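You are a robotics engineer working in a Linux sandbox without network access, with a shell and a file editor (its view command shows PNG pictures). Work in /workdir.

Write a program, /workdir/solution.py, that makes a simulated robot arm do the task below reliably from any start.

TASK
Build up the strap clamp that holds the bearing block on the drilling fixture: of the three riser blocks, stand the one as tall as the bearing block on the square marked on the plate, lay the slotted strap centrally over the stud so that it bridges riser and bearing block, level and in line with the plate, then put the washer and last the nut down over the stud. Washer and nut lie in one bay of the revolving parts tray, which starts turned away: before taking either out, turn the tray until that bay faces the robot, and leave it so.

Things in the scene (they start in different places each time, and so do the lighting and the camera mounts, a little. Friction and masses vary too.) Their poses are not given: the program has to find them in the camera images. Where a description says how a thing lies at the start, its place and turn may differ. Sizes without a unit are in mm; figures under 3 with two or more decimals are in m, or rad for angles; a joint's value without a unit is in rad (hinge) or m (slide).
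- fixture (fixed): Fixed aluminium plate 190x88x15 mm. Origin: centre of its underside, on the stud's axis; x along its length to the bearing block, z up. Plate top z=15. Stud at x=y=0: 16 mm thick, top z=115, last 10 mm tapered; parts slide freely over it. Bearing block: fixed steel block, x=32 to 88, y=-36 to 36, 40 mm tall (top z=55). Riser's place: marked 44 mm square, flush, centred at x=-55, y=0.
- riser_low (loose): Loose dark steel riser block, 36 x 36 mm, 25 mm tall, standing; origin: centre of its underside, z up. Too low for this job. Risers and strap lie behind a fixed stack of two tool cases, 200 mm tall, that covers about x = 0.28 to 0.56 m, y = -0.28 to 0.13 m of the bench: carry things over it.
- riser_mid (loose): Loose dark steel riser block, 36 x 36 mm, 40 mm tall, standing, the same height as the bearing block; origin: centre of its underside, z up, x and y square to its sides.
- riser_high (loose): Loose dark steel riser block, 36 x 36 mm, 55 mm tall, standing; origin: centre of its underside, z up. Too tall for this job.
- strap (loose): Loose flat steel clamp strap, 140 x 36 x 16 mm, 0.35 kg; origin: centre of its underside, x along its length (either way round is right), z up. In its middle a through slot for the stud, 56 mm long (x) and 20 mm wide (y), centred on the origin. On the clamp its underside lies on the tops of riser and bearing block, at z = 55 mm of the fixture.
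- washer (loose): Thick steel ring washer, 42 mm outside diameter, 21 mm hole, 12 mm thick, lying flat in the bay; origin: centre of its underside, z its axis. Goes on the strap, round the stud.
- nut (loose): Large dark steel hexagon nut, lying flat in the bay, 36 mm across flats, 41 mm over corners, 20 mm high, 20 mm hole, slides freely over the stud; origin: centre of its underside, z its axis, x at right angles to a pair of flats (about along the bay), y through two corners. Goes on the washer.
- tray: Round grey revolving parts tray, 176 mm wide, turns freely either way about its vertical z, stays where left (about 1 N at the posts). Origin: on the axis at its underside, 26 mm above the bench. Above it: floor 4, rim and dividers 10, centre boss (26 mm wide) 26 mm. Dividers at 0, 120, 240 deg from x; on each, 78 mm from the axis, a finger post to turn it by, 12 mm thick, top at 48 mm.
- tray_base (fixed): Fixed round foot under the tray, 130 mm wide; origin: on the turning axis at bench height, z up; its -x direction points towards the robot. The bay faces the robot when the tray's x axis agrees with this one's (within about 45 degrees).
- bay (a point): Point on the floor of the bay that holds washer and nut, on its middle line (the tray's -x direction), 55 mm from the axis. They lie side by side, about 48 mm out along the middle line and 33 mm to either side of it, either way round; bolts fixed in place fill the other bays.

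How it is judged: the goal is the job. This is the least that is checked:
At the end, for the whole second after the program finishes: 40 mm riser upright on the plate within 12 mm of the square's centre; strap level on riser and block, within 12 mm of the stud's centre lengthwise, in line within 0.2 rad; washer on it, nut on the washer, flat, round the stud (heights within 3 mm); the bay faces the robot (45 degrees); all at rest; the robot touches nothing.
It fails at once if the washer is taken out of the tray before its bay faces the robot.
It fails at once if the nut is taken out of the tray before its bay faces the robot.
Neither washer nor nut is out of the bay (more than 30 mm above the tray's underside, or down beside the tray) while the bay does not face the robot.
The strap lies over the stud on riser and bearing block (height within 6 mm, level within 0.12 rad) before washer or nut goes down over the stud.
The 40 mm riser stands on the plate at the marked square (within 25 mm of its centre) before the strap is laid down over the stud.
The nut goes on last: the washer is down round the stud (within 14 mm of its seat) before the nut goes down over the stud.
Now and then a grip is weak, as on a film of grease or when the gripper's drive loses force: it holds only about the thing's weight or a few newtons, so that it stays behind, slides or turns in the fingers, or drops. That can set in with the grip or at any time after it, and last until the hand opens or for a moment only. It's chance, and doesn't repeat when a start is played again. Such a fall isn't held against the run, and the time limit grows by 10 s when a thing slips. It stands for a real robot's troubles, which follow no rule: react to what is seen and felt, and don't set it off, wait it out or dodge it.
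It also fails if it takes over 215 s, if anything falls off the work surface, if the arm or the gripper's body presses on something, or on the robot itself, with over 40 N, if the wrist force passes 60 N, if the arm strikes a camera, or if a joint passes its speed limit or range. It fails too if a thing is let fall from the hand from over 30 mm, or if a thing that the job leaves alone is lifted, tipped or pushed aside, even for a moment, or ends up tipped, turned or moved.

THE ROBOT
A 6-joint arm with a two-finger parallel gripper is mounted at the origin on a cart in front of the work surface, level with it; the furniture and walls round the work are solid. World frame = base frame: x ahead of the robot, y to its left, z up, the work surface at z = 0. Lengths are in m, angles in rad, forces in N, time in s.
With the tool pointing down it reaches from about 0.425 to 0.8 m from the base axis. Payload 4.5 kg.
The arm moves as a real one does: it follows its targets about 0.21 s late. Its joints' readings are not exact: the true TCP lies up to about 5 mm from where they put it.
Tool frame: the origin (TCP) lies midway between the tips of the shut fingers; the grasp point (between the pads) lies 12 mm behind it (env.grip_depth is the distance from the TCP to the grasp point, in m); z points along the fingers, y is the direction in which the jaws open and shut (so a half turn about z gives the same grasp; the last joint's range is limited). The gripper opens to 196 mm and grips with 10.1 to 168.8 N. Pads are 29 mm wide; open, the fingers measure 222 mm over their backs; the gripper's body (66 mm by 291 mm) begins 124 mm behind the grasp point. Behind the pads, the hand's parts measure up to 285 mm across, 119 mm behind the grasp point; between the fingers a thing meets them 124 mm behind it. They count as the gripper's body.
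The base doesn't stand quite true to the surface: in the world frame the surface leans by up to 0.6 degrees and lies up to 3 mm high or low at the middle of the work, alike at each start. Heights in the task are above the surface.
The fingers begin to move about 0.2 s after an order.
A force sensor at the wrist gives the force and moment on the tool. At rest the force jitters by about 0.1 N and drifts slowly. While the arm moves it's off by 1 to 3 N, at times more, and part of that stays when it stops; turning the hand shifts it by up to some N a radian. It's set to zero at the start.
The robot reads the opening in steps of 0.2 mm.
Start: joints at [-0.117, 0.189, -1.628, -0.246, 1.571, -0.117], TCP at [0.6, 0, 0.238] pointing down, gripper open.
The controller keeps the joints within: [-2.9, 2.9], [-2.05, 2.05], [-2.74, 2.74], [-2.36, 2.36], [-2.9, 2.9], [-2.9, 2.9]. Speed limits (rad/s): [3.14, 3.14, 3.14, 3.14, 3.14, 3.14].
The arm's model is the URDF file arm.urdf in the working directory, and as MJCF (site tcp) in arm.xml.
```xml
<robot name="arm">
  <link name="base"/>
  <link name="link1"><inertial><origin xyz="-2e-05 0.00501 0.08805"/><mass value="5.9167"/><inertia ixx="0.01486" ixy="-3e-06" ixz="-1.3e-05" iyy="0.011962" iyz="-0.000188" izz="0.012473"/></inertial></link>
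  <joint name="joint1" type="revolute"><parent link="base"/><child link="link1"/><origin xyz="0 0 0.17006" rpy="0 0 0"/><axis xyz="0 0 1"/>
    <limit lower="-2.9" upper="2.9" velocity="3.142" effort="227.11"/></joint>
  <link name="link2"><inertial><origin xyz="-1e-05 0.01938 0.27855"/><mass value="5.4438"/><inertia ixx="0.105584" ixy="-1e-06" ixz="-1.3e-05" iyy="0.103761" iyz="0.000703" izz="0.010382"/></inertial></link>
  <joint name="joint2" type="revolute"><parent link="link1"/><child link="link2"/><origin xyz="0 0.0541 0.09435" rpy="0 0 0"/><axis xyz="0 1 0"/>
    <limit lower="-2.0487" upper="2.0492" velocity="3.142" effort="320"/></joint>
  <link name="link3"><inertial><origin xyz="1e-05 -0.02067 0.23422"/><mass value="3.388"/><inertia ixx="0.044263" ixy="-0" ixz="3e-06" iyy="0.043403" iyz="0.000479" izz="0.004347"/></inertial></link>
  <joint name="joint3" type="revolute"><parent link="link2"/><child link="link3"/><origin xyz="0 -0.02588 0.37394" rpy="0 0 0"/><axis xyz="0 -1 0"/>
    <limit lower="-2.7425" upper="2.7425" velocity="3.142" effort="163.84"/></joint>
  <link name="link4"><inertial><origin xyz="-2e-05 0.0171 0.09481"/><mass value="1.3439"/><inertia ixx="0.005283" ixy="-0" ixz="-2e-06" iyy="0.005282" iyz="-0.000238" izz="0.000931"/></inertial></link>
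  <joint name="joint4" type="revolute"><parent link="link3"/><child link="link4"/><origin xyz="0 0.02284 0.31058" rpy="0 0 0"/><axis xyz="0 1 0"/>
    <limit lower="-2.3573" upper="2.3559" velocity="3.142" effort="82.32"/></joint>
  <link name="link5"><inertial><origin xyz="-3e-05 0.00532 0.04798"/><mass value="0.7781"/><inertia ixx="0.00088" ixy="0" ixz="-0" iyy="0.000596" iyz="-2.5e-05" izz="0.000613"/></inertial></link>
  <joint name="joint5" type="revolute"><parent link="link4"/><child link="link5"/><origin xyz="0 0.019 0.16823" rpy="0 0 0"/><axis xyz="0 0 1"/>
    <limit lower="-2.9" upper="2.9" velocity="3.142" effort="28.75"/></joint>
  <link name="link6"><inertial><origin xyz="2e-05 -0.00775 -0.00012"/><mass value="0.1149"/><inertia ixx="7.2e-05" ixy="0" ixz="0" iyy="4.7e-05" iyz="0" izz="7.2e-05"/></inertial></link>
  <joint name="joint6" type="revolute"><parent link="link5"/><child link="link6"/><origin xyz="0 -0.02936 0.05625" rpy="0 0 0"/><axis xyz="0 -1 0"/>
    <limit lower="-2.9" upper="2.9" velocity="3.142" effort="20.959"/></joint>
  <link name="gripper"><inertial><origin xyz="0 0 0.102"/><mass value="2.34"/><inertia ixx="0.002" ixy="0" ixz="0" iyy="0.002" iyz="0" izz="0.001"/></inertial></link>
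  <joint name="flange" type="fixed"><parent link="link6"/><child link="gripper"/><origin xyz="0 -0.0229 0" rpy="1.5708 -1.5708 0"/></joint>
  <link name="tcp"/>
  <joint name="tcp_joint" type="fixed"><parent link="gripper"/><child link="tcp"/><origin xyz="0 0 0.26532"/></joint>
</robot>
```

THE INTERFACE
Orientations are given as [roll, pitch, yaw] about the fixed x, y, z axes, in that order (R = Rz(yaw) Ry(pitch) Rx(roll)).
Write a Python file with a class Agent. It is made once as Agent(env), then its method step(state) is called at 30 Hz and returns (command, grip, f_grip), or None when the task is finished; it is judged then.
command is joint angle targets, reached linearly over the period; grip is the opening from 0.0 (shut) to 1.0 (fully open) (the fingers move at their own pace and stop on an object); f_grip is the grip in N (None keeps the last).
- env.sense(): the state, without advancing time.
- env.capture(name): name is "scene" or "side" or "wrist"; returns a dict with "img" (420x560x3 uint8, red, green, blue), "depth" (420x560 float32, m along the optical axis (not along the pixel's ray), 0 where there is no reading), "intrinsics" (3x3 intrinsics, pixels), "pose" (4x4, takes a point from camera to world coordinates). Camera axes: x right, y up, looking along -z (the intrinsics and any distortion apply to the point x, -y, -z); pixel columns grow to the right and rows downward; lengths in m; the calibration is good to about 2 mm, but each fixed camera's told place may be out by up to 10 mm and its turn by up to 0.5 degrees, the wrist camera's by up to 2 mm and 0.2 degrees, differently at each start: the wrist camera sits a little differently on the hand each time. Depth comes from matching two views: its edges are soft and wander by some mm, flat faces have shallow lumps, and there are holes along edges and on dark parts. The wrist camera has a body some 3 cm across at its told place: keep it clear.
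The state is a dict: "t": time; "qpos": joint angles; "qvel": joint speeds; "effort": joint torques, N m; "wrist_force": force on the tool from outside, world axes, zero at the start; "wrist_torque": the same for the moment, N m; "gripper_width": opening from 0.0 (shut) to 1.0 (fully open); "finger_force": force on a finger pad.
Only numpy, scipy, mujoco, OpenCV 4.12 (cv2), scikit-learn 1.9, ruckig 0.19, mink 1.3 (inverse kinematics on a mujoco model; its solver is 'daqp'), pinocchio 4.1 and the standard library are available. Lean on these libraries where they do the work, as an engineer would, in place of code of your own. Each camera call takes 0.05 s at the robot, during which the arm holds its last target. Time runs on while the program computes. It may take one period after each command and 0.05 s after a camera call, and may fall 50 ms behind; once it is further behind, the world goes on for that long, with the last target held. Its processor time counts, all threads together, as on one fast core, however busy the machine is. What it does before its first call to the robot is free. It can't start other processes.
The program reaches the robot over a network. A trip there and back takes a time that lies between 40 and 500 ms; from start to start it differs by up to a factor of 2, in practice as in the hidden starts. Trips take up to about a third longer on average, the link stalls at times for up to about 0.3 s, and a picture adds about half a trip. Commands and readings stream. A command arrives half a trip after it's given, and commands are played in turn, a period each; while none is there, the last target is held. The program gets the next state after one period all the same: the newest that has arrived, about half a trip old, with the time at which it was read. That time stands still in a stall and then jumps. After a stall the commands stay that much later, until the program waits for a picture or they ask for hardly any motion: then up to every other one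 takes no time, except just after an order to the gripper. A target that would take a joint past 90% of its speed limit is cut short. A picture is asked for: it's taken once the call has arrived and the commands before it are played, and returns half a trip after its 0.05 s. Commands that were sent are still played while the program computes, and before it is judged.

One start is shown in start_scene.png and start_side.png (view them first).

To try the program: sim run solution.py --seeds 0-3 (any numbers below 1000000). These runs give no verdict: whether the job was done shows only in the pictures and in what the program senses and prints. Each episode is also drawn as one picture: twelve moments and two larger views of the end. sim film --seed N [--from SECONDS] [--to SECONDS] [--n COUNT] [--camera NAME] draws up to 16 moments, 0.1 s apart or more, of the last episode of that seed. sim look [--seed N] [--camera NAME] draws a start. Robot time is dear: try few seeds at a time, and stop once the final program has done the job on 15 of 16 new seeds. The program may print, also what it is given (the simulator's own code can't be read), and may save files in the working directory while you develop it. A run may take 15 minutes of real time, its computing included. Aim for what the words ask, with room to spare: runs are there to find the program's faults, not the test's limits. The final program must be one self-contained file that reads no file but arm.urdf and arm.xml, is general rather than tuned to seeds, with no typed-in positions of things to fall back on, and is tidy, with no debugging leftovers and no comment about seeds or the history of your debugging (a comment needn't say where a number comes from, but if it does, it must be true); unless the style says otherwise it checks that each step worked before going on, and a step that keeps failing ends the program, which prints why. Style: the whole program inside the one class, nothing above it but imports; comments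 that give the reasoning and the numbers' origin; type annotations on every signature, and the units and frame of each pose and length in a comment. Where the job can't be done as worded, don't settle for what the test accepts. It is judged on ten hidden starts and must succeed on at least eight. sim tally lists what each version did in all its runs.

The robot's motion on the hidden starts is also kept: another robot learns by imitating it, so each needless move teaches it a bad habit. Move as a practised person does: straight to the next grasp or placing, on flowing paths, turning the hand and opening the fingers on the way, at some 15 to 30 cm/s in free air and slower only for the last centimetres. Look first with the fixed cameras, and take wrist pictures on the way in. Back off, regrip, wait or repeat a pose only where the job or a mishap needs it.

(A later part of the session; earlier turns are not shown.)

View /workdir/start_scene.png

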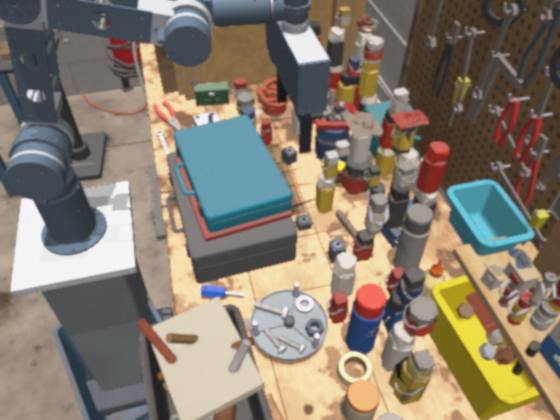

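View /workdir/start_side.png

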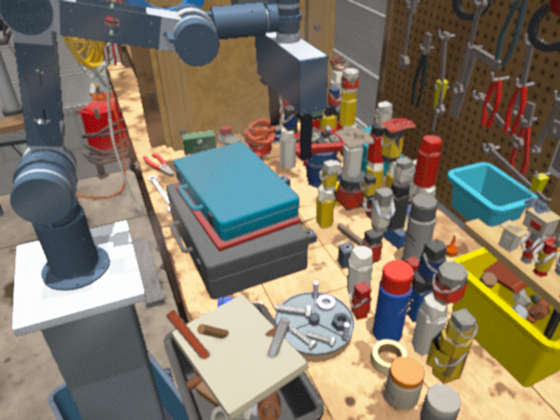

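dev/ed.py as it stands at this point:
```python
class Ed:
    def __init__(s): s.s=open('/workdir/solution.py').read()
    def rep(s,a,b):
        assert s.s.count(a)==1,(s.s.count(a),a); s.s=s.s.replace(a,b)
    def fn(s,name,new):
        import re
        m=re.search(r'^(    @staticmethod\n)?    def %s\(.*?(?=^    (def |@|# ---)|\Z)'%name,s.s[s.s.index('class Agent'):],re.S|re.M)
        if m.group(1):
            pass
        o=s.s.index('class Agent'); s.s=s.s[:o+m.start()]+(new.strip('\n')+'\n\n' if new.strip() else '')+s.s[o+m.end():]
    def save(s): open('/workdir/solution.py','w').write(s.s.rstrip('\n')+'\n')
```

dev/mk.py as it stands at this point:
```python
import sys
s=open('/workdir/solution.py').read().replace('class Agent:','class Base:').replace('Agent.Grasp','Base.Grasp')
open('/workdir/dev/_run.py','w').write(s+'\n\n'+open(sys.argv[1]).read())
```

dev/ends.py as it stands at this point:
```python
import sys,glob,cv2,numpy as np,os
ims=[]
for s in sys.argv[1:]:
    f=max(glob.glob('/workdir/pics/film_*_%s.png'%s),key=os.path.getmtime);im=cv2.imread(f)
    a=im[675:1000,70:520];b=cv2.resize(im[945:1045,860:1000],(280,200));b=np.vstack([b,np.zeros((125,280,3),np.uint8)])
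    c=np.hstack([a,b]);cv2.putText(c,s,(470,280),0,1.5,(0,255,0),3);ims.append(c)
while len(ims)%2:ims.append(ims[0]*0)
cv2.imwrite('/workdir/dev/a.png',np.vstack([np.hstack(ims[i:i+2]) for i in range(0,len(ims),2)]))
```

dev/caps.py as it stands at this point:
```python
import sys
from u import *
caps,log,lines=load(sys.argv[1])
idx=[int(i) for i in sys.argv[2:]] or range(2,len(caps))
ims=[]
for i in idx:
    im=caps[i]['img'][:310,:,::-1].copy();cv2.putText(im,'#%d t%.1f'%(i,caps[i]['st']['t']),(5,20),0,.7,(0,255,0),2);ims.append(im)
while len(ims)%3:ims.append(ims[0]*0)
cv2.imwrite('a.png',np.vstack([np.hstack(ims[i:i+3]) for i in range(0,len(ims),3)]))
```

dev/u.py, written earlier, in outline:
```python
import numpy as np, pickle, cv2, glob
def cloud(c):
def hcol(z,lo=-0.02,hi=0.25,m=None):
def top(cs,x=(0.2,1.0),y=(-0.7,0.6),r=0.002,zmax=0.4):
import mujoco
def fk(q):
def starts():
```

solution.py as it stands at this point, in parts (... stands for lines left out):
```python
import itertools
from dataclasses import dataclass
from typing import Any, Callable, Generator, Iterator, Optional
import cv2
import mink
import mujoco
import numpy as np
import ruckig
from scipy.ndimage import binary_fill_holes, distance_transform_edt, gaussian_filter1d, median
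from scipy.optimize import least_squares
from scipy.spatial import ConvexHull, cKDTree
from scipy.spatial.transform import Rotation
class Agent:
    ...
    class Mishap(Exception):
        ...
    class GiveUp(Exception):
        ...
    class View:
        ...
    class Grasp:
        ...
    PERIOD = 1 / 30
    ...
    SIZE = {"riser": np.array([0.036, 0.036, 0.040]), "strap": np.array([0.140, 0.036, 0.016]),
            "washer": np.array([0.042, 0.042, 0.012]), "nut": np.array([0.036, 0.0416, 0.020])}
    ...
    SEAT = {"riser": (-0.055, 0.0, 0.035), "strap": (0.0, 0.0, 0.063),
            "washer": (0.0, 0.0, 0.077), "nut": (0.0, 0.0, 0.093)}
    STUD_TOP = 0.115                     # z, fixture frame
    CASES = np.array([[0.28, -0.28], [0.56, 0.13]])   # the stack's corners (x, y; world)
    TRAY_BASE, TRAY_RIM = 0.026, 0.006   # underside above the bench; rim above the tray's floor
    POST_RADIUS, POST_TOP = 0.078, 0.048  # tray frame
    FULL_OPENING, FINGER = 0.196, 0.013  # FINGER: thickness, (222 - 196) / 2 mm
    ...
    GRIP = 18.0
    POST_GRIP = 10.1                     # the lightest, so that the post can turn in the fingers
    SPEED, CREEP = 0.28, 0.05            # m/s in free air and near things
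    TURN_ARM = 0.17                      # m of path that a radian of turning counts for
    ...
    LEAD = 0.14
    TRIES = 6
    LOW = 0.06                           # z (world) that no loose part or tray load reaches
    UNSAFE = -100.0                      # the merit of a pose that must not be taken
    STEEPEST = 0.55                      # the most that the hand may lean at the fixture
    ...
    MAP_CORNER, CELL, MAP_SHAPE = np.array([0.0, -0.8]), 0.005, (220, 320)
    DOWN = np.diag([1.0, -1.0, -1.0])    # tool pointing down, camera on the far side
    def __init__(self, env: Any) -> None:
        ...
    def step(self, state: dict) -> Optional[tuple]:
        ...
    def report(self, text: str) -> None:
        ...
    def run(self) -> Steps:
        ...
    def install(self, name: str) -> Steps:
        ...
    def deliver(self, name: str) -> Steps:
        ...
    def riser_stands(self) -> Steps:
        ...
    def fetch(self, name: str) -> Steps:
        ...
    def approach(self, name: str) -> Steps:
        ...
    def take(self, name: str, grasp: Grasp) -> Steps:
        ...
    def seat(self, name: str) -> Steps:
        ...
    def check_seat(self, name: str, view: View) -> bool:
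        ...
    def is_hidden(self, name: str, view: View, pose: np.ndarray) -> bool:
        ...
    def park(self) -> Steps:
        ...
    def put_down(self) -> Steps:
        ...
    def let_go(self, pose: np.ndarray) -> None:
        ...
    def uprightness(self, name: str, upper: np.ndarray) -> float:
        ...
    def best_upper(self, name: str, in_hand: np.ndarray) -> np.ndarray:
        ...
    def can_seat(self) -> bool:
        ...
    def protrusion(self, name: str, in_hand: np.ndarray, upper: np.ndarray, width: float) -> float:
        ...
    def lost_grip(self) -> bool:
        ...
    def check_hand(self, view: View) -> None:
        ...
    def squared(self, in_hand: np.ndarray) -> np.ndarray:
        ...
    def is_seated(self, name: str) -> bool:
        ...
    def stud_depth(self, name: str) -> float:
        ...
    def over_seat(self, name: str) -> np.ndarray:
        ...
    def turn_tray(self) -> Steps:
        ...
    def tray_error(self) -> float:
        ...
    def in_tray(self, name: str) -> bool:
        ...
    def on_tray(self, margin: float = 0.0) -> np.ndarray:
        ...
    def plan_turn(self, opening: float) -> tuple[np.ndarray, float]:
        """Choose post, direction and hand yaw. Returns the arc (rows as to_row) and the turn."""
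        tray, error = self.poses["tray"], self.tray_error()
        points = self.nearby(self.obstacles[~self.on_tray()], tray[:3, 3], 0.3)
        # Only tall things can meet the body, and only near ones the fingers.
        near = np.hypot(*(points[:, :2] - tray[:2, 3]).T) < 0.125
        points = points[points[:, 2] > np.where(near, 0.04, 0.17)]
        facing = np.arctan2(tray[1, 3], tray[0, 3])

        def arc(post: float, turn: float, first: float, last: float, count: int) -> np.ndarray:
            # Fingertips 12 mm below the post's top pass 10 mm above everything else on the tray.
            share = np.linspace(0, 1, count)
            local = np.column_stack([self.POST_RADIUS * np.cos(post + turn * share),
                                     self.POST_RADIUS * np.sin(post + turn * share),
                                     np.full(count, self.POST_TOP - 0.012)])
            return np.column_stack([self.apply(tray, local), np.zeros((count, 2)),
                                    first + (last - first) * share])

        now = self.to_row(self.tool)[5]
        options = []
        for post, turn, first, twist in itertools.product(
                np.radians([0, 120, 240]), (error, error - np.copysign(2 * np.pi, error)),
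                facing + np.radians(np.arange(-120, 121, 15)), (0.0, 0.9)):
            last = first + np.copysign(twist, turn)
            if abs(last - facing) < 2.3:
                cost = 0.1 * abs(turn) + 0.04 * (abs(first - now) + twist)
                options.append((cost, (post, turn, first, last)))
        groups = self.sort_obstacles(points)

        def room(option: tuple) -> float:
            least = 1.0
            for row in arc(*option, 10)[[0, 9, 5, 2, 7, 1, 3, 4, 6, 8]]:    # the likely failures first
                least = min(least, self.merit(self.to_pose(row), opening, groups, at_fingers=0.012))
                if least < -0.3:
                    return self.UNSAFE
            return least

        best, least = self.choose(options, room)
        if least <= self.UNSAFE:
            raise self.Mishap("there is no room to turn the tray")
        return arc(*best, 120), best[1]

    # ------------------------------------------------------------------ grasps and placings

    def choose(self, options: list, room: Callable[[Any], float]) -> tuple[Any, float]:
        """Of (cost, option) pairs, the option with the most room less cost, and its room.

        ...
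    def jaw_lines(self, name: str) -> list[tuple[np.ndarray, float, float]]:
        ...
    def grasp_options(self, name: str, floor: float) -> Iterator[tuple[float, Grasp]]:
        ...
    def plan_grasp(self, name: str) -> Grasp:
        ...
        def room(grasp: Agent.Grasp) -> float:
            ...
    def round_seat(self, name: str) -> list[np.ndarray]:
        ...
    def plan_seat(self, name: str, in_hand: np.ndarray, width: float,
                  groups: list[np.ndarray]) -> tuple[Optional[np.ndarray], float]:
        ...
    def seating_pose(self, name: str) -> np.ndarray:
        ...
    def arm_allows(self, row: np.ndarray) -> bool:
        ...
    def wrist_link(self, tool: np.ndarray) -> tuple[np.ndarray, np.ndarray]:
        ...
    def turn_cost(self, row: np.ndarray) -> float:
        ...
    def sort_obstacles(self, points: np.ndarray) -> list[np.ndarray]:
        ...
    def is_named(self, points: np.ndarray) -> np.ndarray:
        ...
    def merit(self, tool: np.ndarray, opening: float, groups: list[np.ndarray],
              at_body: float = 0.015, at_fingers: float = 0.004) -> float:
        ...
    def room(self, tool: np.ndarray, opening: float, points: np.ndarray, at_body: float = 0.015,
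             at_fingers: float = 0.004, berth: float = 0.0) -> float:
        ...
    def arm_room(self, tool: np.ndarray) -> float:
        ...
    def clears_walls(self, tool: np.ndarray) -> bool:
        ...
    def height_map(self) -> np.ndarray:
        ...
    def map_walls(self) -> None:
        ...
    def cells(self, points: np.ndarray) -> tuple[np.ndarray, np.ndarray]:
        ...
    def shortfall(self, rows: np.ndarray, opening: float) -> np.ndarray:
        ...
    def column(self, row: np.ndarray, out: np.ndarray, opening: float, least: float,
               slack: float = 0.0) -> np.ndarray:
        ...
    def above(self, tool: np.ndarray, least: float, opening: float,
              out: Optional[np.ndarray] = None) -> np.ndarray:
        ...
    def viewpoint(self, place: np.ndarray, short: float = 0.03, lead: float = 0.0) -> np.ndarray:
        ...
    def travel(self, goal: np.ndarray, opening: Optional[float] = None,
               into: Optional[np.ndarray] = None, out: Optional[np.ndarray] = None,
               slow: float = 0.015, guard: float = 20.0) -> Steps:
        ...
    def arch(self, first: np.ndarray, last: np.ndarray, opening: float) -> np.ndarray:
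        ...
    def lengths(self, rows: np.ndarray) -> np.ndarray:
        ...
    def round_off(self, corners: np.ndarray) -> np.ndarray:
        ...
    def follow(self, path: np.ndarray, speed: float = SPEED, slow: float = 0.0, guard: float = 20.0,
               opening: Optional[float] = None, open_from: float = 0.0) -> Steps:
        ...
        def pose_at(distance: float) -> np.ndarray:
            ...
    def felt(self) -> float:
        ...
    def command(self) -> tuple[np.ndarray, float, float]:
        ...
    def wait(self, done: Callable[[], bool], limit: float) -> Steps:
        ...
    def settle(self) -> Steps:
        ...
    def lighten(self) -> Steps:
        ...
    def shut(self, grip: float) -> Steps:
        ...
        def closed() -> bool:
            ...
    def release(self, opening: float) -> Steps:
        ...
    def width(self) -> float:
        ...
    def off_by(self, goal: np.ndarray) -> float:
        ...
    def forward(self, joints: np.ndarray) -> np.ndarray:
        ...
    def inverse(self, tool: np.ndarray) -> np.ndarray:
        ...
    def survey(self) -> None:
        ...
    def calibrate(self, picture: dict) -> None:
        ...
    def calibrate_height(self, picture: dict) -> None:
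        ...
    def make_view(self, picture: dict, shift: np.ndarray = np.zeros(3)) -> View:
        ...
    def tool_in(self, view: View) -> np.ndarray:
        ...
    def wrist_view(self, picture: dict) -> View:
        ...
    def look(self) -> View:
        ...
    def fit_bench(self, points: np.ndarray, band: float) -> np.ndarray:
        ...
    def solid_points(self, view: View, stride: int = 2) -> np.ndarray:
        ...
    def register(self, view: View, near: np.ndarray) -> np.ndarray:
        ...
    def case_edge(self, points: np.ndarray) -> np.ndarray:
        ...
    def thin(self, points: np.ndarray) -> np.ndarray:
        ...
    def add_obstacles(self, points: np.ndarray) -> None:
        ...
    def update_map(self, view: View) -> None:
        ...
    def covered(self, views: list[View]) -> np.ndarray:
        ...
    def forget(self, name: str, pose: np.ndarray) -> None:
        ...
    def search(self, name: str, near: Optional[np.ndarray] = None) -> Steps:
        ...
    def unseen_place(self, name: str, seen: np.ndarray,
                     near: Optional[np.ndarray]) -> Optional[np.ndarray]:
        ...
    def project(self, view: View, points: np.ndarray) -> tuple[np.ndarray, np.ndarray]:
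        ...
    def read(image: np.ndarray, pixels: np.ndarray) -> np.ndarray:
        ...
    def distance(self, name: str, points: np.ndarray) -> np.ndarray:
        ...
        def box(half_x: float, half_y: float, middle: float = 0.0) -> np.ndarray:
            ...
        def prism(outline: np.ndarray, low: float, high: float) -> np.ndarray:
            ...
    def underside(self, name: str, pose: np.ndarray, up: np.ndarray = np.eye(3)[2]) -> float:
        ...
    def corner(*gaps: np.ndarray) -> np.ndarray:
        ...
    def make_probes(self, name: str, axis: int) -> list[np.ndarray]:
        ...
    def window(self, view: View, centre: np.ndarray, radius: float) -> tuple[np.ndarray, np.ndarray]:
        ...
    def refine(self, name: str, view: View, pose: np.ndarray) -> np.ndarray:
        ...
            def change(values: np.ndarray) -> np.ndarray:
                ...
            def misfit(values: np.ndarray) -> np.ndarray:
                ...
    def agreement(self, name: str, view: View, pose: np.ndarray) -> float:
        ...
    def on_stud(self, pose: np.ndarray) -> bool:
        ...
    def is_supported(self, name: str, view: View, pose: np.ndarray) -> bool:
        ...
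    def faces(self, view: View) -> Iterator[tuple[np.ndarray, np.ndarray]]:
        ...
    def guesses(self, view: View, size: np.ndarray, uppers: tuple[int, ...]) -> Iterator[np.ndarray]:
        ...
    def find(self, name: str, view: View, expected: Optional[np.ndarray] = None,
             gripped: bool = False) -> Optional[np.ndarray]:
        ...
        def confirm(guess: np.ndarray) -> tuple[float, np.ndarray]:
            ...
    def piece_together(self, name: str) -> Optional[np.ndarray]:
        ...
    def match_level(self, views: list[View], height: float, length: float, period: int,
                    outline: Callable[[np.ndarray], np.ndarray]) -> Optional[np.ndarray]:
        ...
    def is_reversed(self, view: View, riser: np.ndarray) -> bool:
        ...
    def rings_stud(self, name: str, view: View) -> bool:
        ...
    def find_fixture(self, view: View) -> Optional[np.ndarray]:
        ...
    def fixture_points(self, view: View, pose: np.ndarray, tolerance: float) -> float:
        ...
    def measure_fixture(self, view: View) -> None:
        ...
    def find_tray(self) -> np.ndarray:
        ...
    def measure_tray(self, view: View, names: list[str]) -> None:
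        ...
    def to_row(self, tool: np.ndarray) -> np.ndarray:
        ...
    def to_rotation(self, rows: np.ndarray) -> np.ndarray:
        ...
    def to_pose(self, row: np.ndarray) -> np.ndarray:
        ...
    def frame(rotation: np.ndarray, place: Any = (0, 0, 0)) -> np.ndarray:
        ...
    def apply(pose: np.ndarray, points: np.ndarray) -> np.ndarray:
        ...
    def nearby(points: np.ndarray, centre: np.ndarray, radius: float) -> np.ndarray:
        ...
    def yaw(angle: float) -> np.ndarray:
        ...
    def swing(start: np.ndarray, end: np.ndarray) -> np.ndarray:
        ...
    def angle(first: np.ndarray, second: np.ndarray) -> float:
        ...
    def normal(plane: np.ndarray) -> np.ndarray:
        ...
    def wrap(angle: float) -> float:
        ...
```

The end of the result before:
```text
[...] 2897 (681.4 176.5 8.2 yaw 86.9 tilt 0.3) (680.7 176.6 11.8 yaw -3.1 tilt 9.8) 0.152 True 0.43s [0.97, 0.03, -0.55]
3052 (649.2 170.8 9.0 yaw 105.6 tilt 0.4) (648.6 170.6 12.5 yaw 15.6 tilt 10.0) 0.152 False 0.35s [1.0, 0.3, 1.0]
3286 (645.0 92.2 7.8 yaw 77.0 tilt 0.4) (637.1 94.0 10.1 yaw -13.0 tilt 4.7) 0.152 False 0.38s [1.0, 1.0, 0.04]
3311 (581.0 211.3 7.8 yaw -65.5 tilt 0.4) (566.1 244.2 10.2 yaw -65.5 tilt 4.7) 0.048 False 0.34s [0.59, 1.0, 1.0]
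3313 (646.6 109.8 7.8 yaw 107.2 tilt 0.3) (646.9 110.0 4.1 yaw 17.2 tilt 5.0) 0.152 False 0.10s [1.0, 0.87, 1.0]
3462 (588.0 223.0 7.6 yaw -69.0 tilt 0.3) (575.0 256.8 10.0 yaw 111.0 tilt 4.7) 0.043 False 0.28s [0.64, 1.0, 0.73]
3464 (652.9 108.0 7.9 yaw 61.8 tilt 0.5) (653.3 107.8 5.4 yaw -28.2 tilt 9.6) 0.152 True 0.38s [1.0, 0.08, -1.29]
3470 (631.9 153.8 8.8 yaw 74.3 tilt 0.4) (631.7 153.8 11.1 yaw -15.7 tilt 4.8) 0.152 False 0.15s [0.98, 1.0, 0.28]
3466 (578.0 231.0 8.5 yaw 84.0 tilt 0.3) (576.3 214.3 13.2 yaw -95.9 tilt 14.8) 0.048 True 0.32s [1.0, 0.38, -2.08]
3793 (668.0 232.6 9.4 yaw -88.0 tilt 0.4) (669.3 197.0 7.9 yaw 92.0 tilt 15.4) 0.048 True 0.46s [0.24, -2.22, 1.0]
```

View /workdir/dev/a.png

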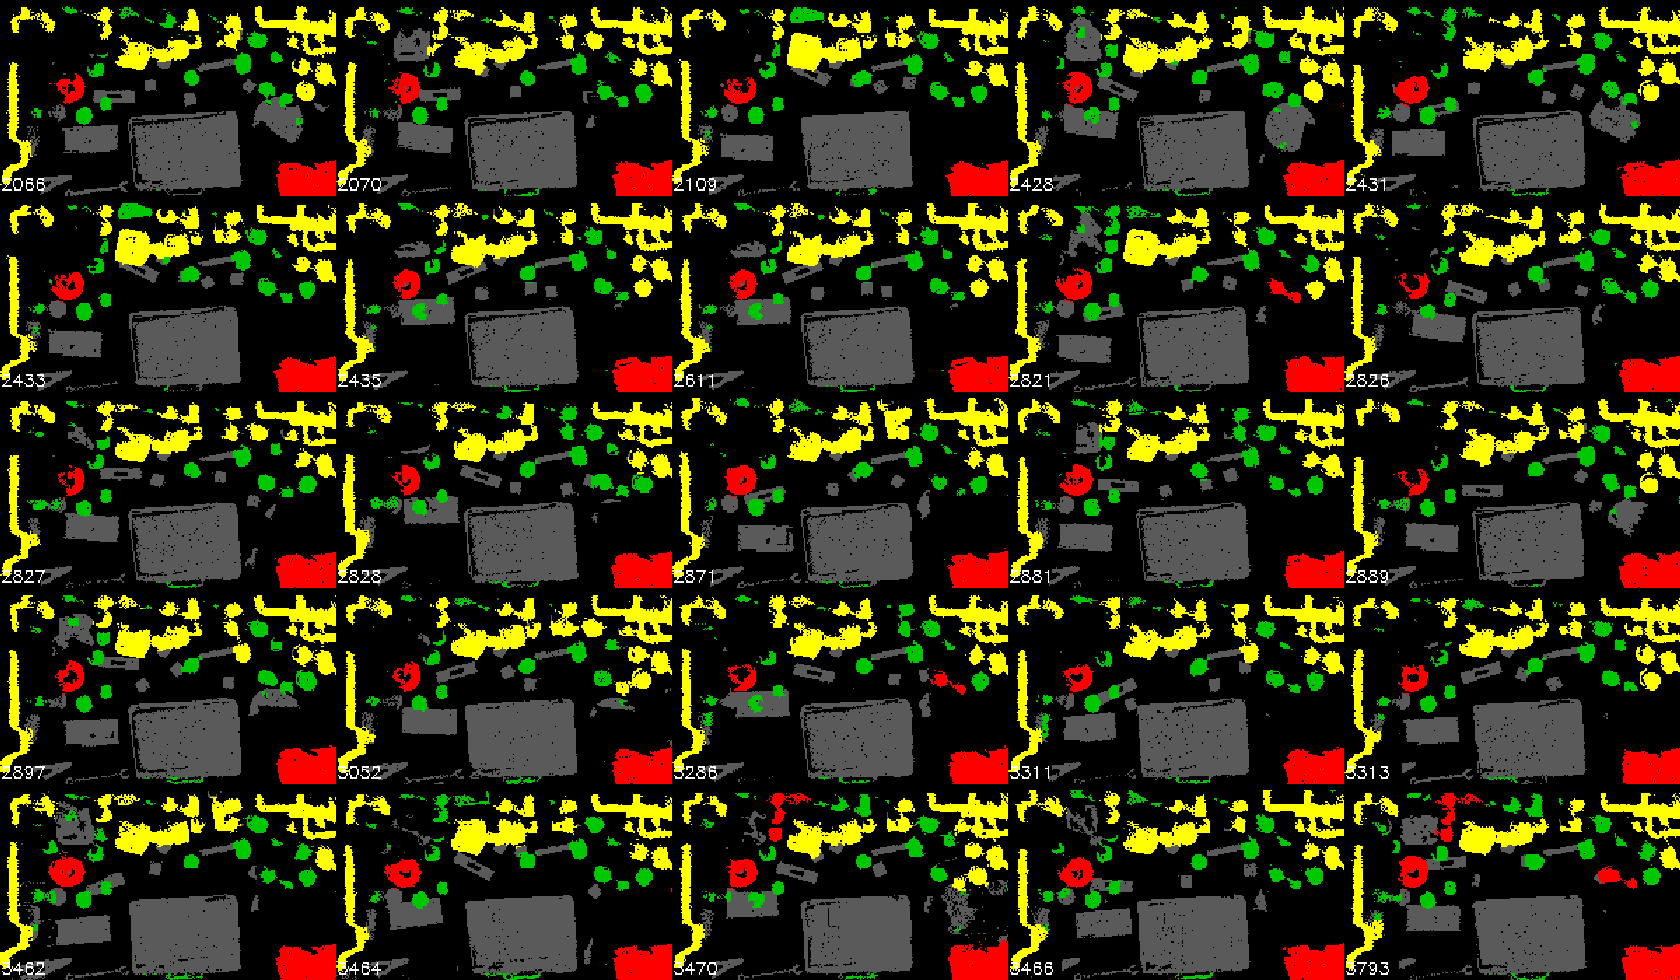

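```bash
cd /workdir/dev; cat > e.py <<'E'
from ed import Ed
e=Ed()
e.rep('''        def room(option: tuple) -> float:
            least = 1.0''','''        def room(option: tuple, limit: float) -> float:
            least = 1.0''')
e.rep("if least < -0.3:","if least < limit:")
e.rep('''        best, least = self.choose(options, room)
        if least <= self.UNSAFE:
            raise self.Mishap("there is no room to turn the tray")
        return arc(*best, 120), best[1]
''','''        # A high limit drops poor arcs early; the lower one admits passing close to bulky clutter.
        for limit in (-0.3, -2.5):
            best, least = self.choose(options, lambda option: room(option, limit))
            if least > self.UNSAFE:
                return arc(*best, 120), best[1]
        raise self.Mishap("there is no room to turn the tray")
''')
e.save()
E
python e.py; cd ..; python dev/mk.py dev/plain.py; sim run dev/_run.py --seeds 106 | grep -v drawn; sed -n '/riser is in place/,/strap is in/p' $(ls -t data/*.txt | head -1)
```

```text
seed 106: ran (59.38 s, 2.71 s of it while the program computed)
  peaks (forces smoothed over 0.04 s; joint_speed as a share of its limit): {'wrist_N': 14.59, 'joint_speed': 0.52}
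  printed:
    r_224977_3883
       3.1 s  no grasp of the riser keeps well clear of the clutter: going in slowly
      12.8 s  riser is in place
      14.7 s  no grasp of the strap keeps well clear of the clutter: going in slowly
      24.6 s  strap is in place
      33.6 s  tray turned by 150 degrees
      45.1 s  washer is in place
      57.8 s  nut is in place
      57.8 s  the clamp is built
    {'riser': '(-54.2 3.1 34.7 y89 t0.2)', 'strap': '(1.5 3.0 62.5 y179 t0.3)', 'washer': '(0.2 0.1 77.1 y-0 t0.2)', 'nut': '(0.0 0.0 93.0 y-0 t0.0)'}
1 run
  12.8 ** riser is in place
  12.8 grasp (669.3 196.7 4.2 y92 t0.4) open 48 True
  14.4   move 1.6s to (670.0 195.2 219.2 y92 t0.4) ok=True Fmax [3.5 3.  1.9] w 47.9 ff 0.0
  14.7 #6 find strap (664.4 232.2 9.4 y-86 t0.6) 0.91
  14.7 grasp (666.9 196.4 8.3 y94 t5.3) open 48 True
  14.7 ** no grasp of the strap keeps well clear of the clutter: going in slowly
  17.6   move 2.9s to (666.9 196.4 8.3 y94 t5.3) ok=True Fmax [1.7 2.6 2.5] w 47.9 ff 0.0
  20.6   move 2.1s to (469.2 244.8 149.3 y89 t5.0) ok=True Fmax [3.  3.2 8. ] w 35.6 ff 30.4
  20.9 #7 find strap (477.2 278.5 152.9 y-91 t0.9) 1.00
  20.9 hand (35.9 0.0 2.3 y-180 t5.0) -> (36.0 0.0 2.4 y-180 t5.0)
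  20.9 fixture (469.1 281.5 1.9 y89 t0.1)
  22.6   move 1.7s to (468.7 245.3 64.7 y89 t5.1) ok=True Fmax [3.6 1.9 7.2] w 35.6 ff 30.4
  24.3   move 0.9s to (468.8 235.5 174.2 y89 t5.1) ok=True Fmax [1.7 2.4 3.1] w 47.5 ff 0.0
  24.6 fixture (469.0 281.9 1.9 y89 t0.1)
  24.6 #8 find strap (468.8 281.3 64.3 y-92 t0.5) 0.96
  24.6 ** strap is in place
```

```bash
cd /workdir; md5sum solution.py; sim run solution.py --seeds 200-207 | grep -v -E "drawn|is in place"; python dev/ends.py 200 201 202 203 204 205 206 207
```

View /workdir/dev/a.png

```text
7bb5ef3793f44e234072f64db54b4cfd  solution.py
seed 200: ran (54.73 s, 2.07 s of it while the program computed)
  peaks (forces smoothed over 0.04 s; joint_speed as a share of its limit): {'wrist_N': 27.56, 'joint_speed': 0.5}
  printed:
      30.2 s  tray turned by -182 degrees
      53.2 s  the clamp is built
seed 201: ran (55.11 s, 1.99 s of it while the program computed)
  peaks (forces smoothed over 0.04 s; joint_speed as a share of its limit): {'wrist_N': 29.5, 'joint_speed': 0.52}
  printed:
      31.1 s  tray turned by 193 degrees
      53.5 s  the clamp is built
seed 202: ran (57.33 s, 3.42 s of it while the program computed)
  peaks (forces smoothed over 0.04 s; joint_speed as a share of its limit): {'wrist_N': 28.72, 'joint_speed': 0.49}
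  printed:
      32.3 s  tray turned by -144 degrees
      55.6 s  the clamp is built
seed 203: ran (52.65 s, 2.02 s of it while the program computed)
  peaks (forces smoothed over 0.04 s; joint_speed as a share of its limit): {'wrist_N': 30.83, 'joint_speed': 0.42}
  printed:
      29.1 s  tray turned by -94 degrees
      51.1 s  the clamp is built
seed 204: ran (57.48 s, 2.29 s of it while the program computed)
  peaks (forces smoothed over 0.04 s; joint_speed as a share of its limit): {'wrist_N': 20.56, 'joint_speed': 0.51}
  printed:
       2.4 s  no grasp of the riser keeps well clear of the clutter: going in slowly
      33.0 s  tray turned by 202 degrees
      55.9 s  the clamp is built
seed 205: ran (53.88 s, 1.97 s of it while the program computed)
  peaks (forces smoothed over 0.04 s; joint_speed as a share of its limit): {'wrist_N': 27.34, 'joint_speed': 0.34}
  printed:
      29.2 s  tray turned by -147 degrees
      52.3 s  the clamp is built
seed 206: ran (6.06 s, 0.58 s of it while the program computed)
  peaks (forces smoothed over 0.04 s; joint_speed as a share of its limit): {'wrist_N': 2.31, 'joint_speed': 0.14}
  printed:
       4.4 s  giving up: the riser is nowhere to be seen
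seed 207: ran (56.94 s, 2.92 s of it while the program computed)
  peaks (forces smoothed over 0.04 s; joint_speed as a share of its limit): {'wrist_N': 26.56, 'joint_speed': 0.53}
  printed:
      13.4 s  no grasp of the strap keeps well clear of the clutter: going in slowly
      32.0 s  tray turned by -104 degrees
      55.4 s  the clamp is built
8 run
```

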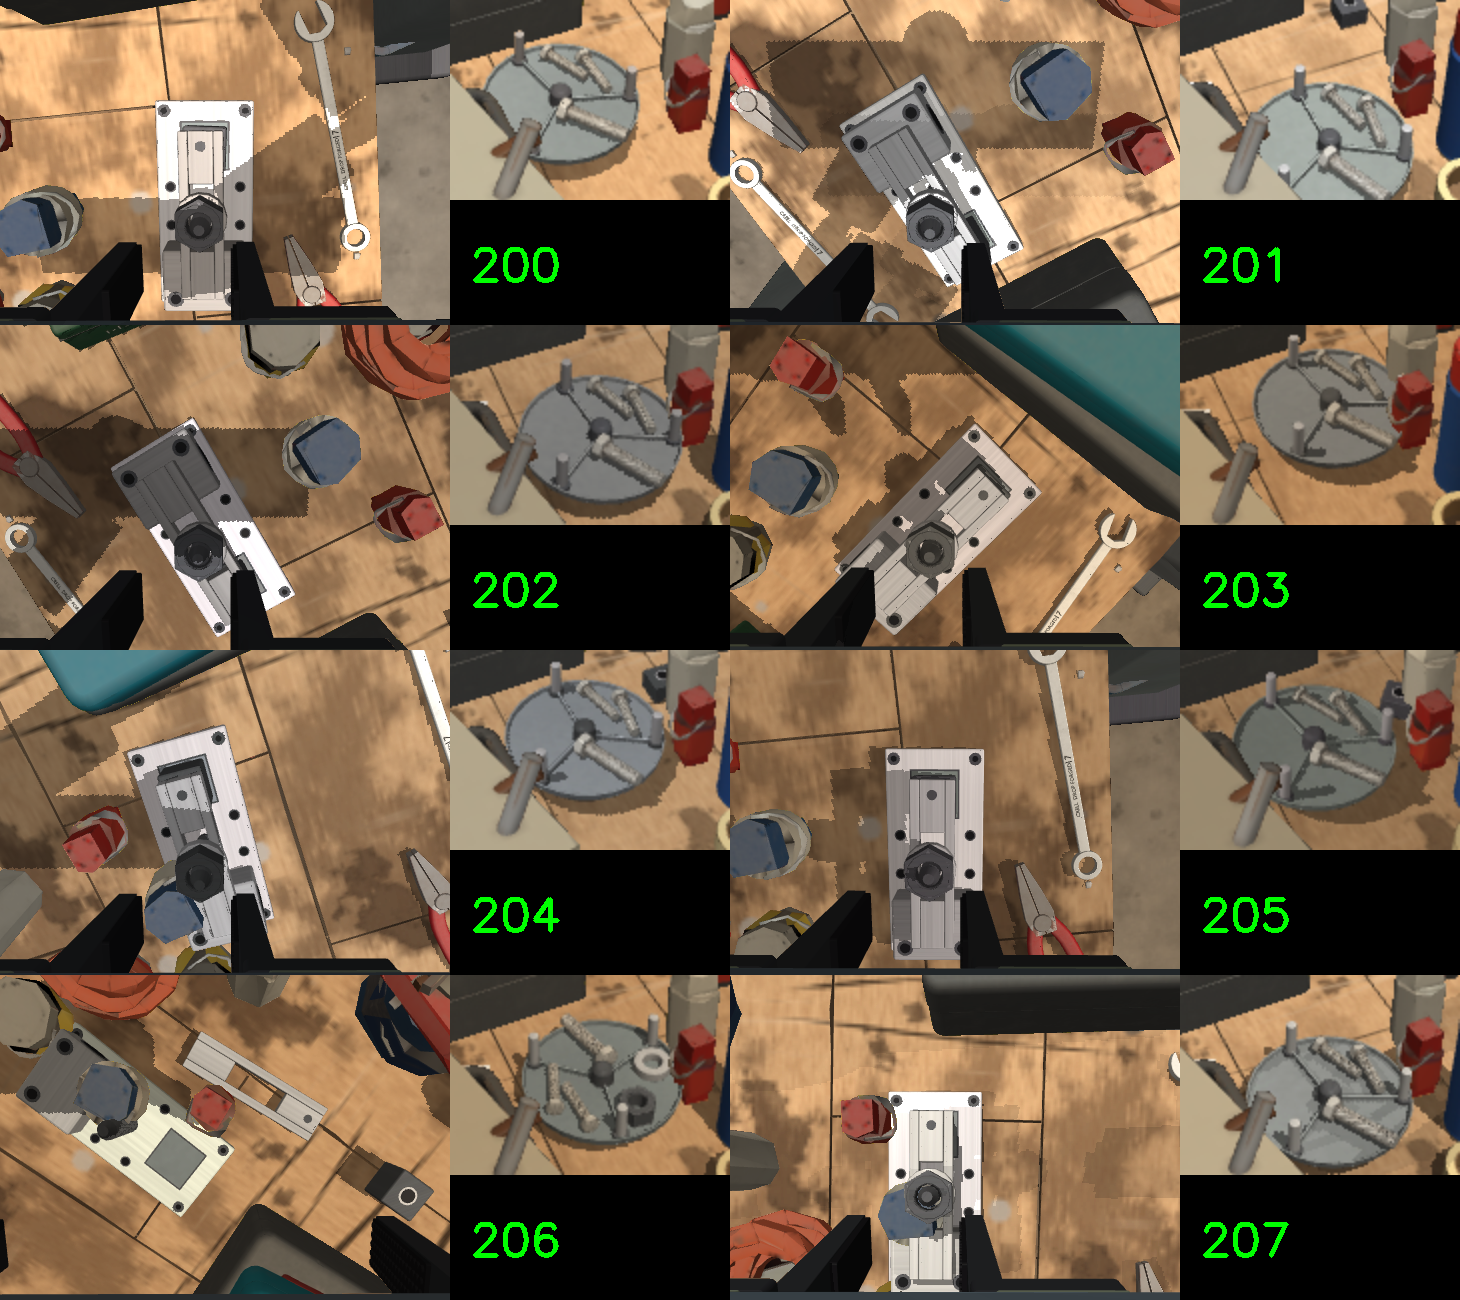

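```bash
cd /workdir; python dev/mk.py dev/stop.py; sim run dev/_run.py --seeds 206 | grep -v drawn; f=$(ls -t data/*.txt | head -1); cat $f; t=${f: -8:4}; cd dev; python caps.py $t; python - <<E
import cv2,numpy as np
from u import *
c=load('$t')[0];a=cv2.imread('a.png');b=np.hstack([c[0]['img'],c[1]['img'],c[1]['img']*0])[...,::-1];cv2.imwrite('a.png',np.vstack([a,b]))
E
```

View /workdir/dev/a.png

```text
seed 206: ran (6.05 s, 0.57 s of it while the program computed)
  peaks (forces smoothed over 0.04 s; joint_speed as a share of its limit): {'wrist_N': 2.31, 'joint_speed': 0.14}
  printed:
    r_225460_4075
       4.4 s  giving up: the riser is nowhere to be seen
1 run
   0.0 #2 find riser None 
   0.0 #2 find strap (616.5 200.0 9.6 y95 t0.4) 0.90
   0.0 #2 find riser None 
   2.0   move 2.0s to (635.5 -119.5 230.0 y-11 t0.0) ok=True Fmax [1.3 3.  1.3] w 196.0 ff 0.0
   2.2 #3 find riser None 
   4.2   move 2.0s to (520.6 187.5 230.0 y36 t0.0) ok=True Fmax [1.8 3.1 1.7] w 196.0 ff 0.0
   4.4 #4 find riser None 
   4.4 ** giving up: the riser is nowhere to be seen
```

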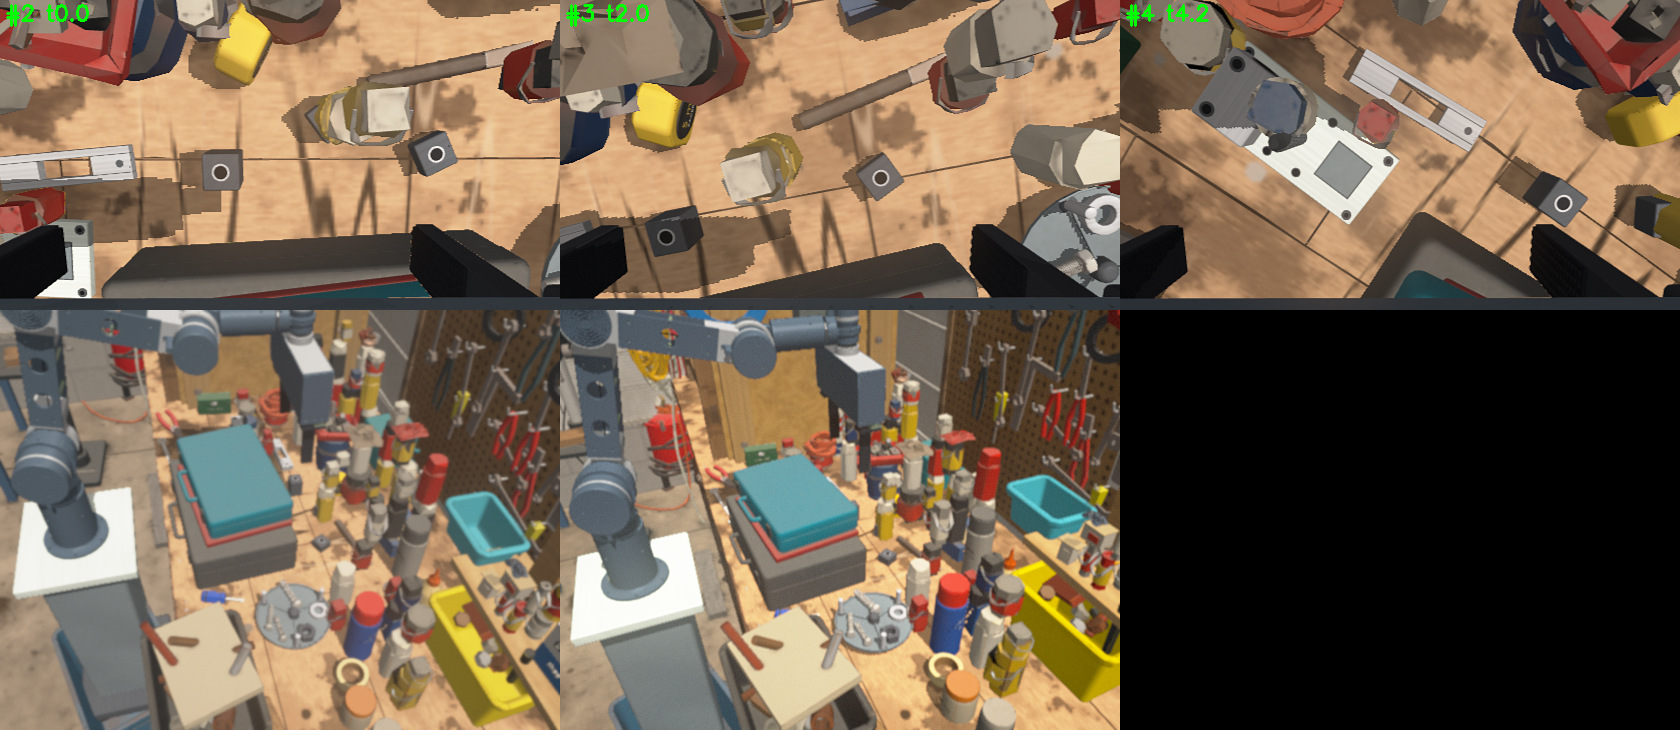

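```bash
cd /workdir/dev; sed -n '1,/ims.append/p' t14.py > t26.py; cat >> t26.py <<'E'
caps=load('4075')[0];a,e=mk({**{c['name']:c for c in caps[:3]},'st':caps[0]['st']});ev(a,'riser',np.array([.665,-.07]),'2')
for i,a,v,_ in replay('4075'):ev(a,'riser',np.array([.665,-.07]),str(i))
cv2.imwrite('dev/a.png',cv2.resize(np.hstack(ims),None,fx=2,fy=2,interpolation=0))
E
python t26.py
```

View /workdir/dev/a.png

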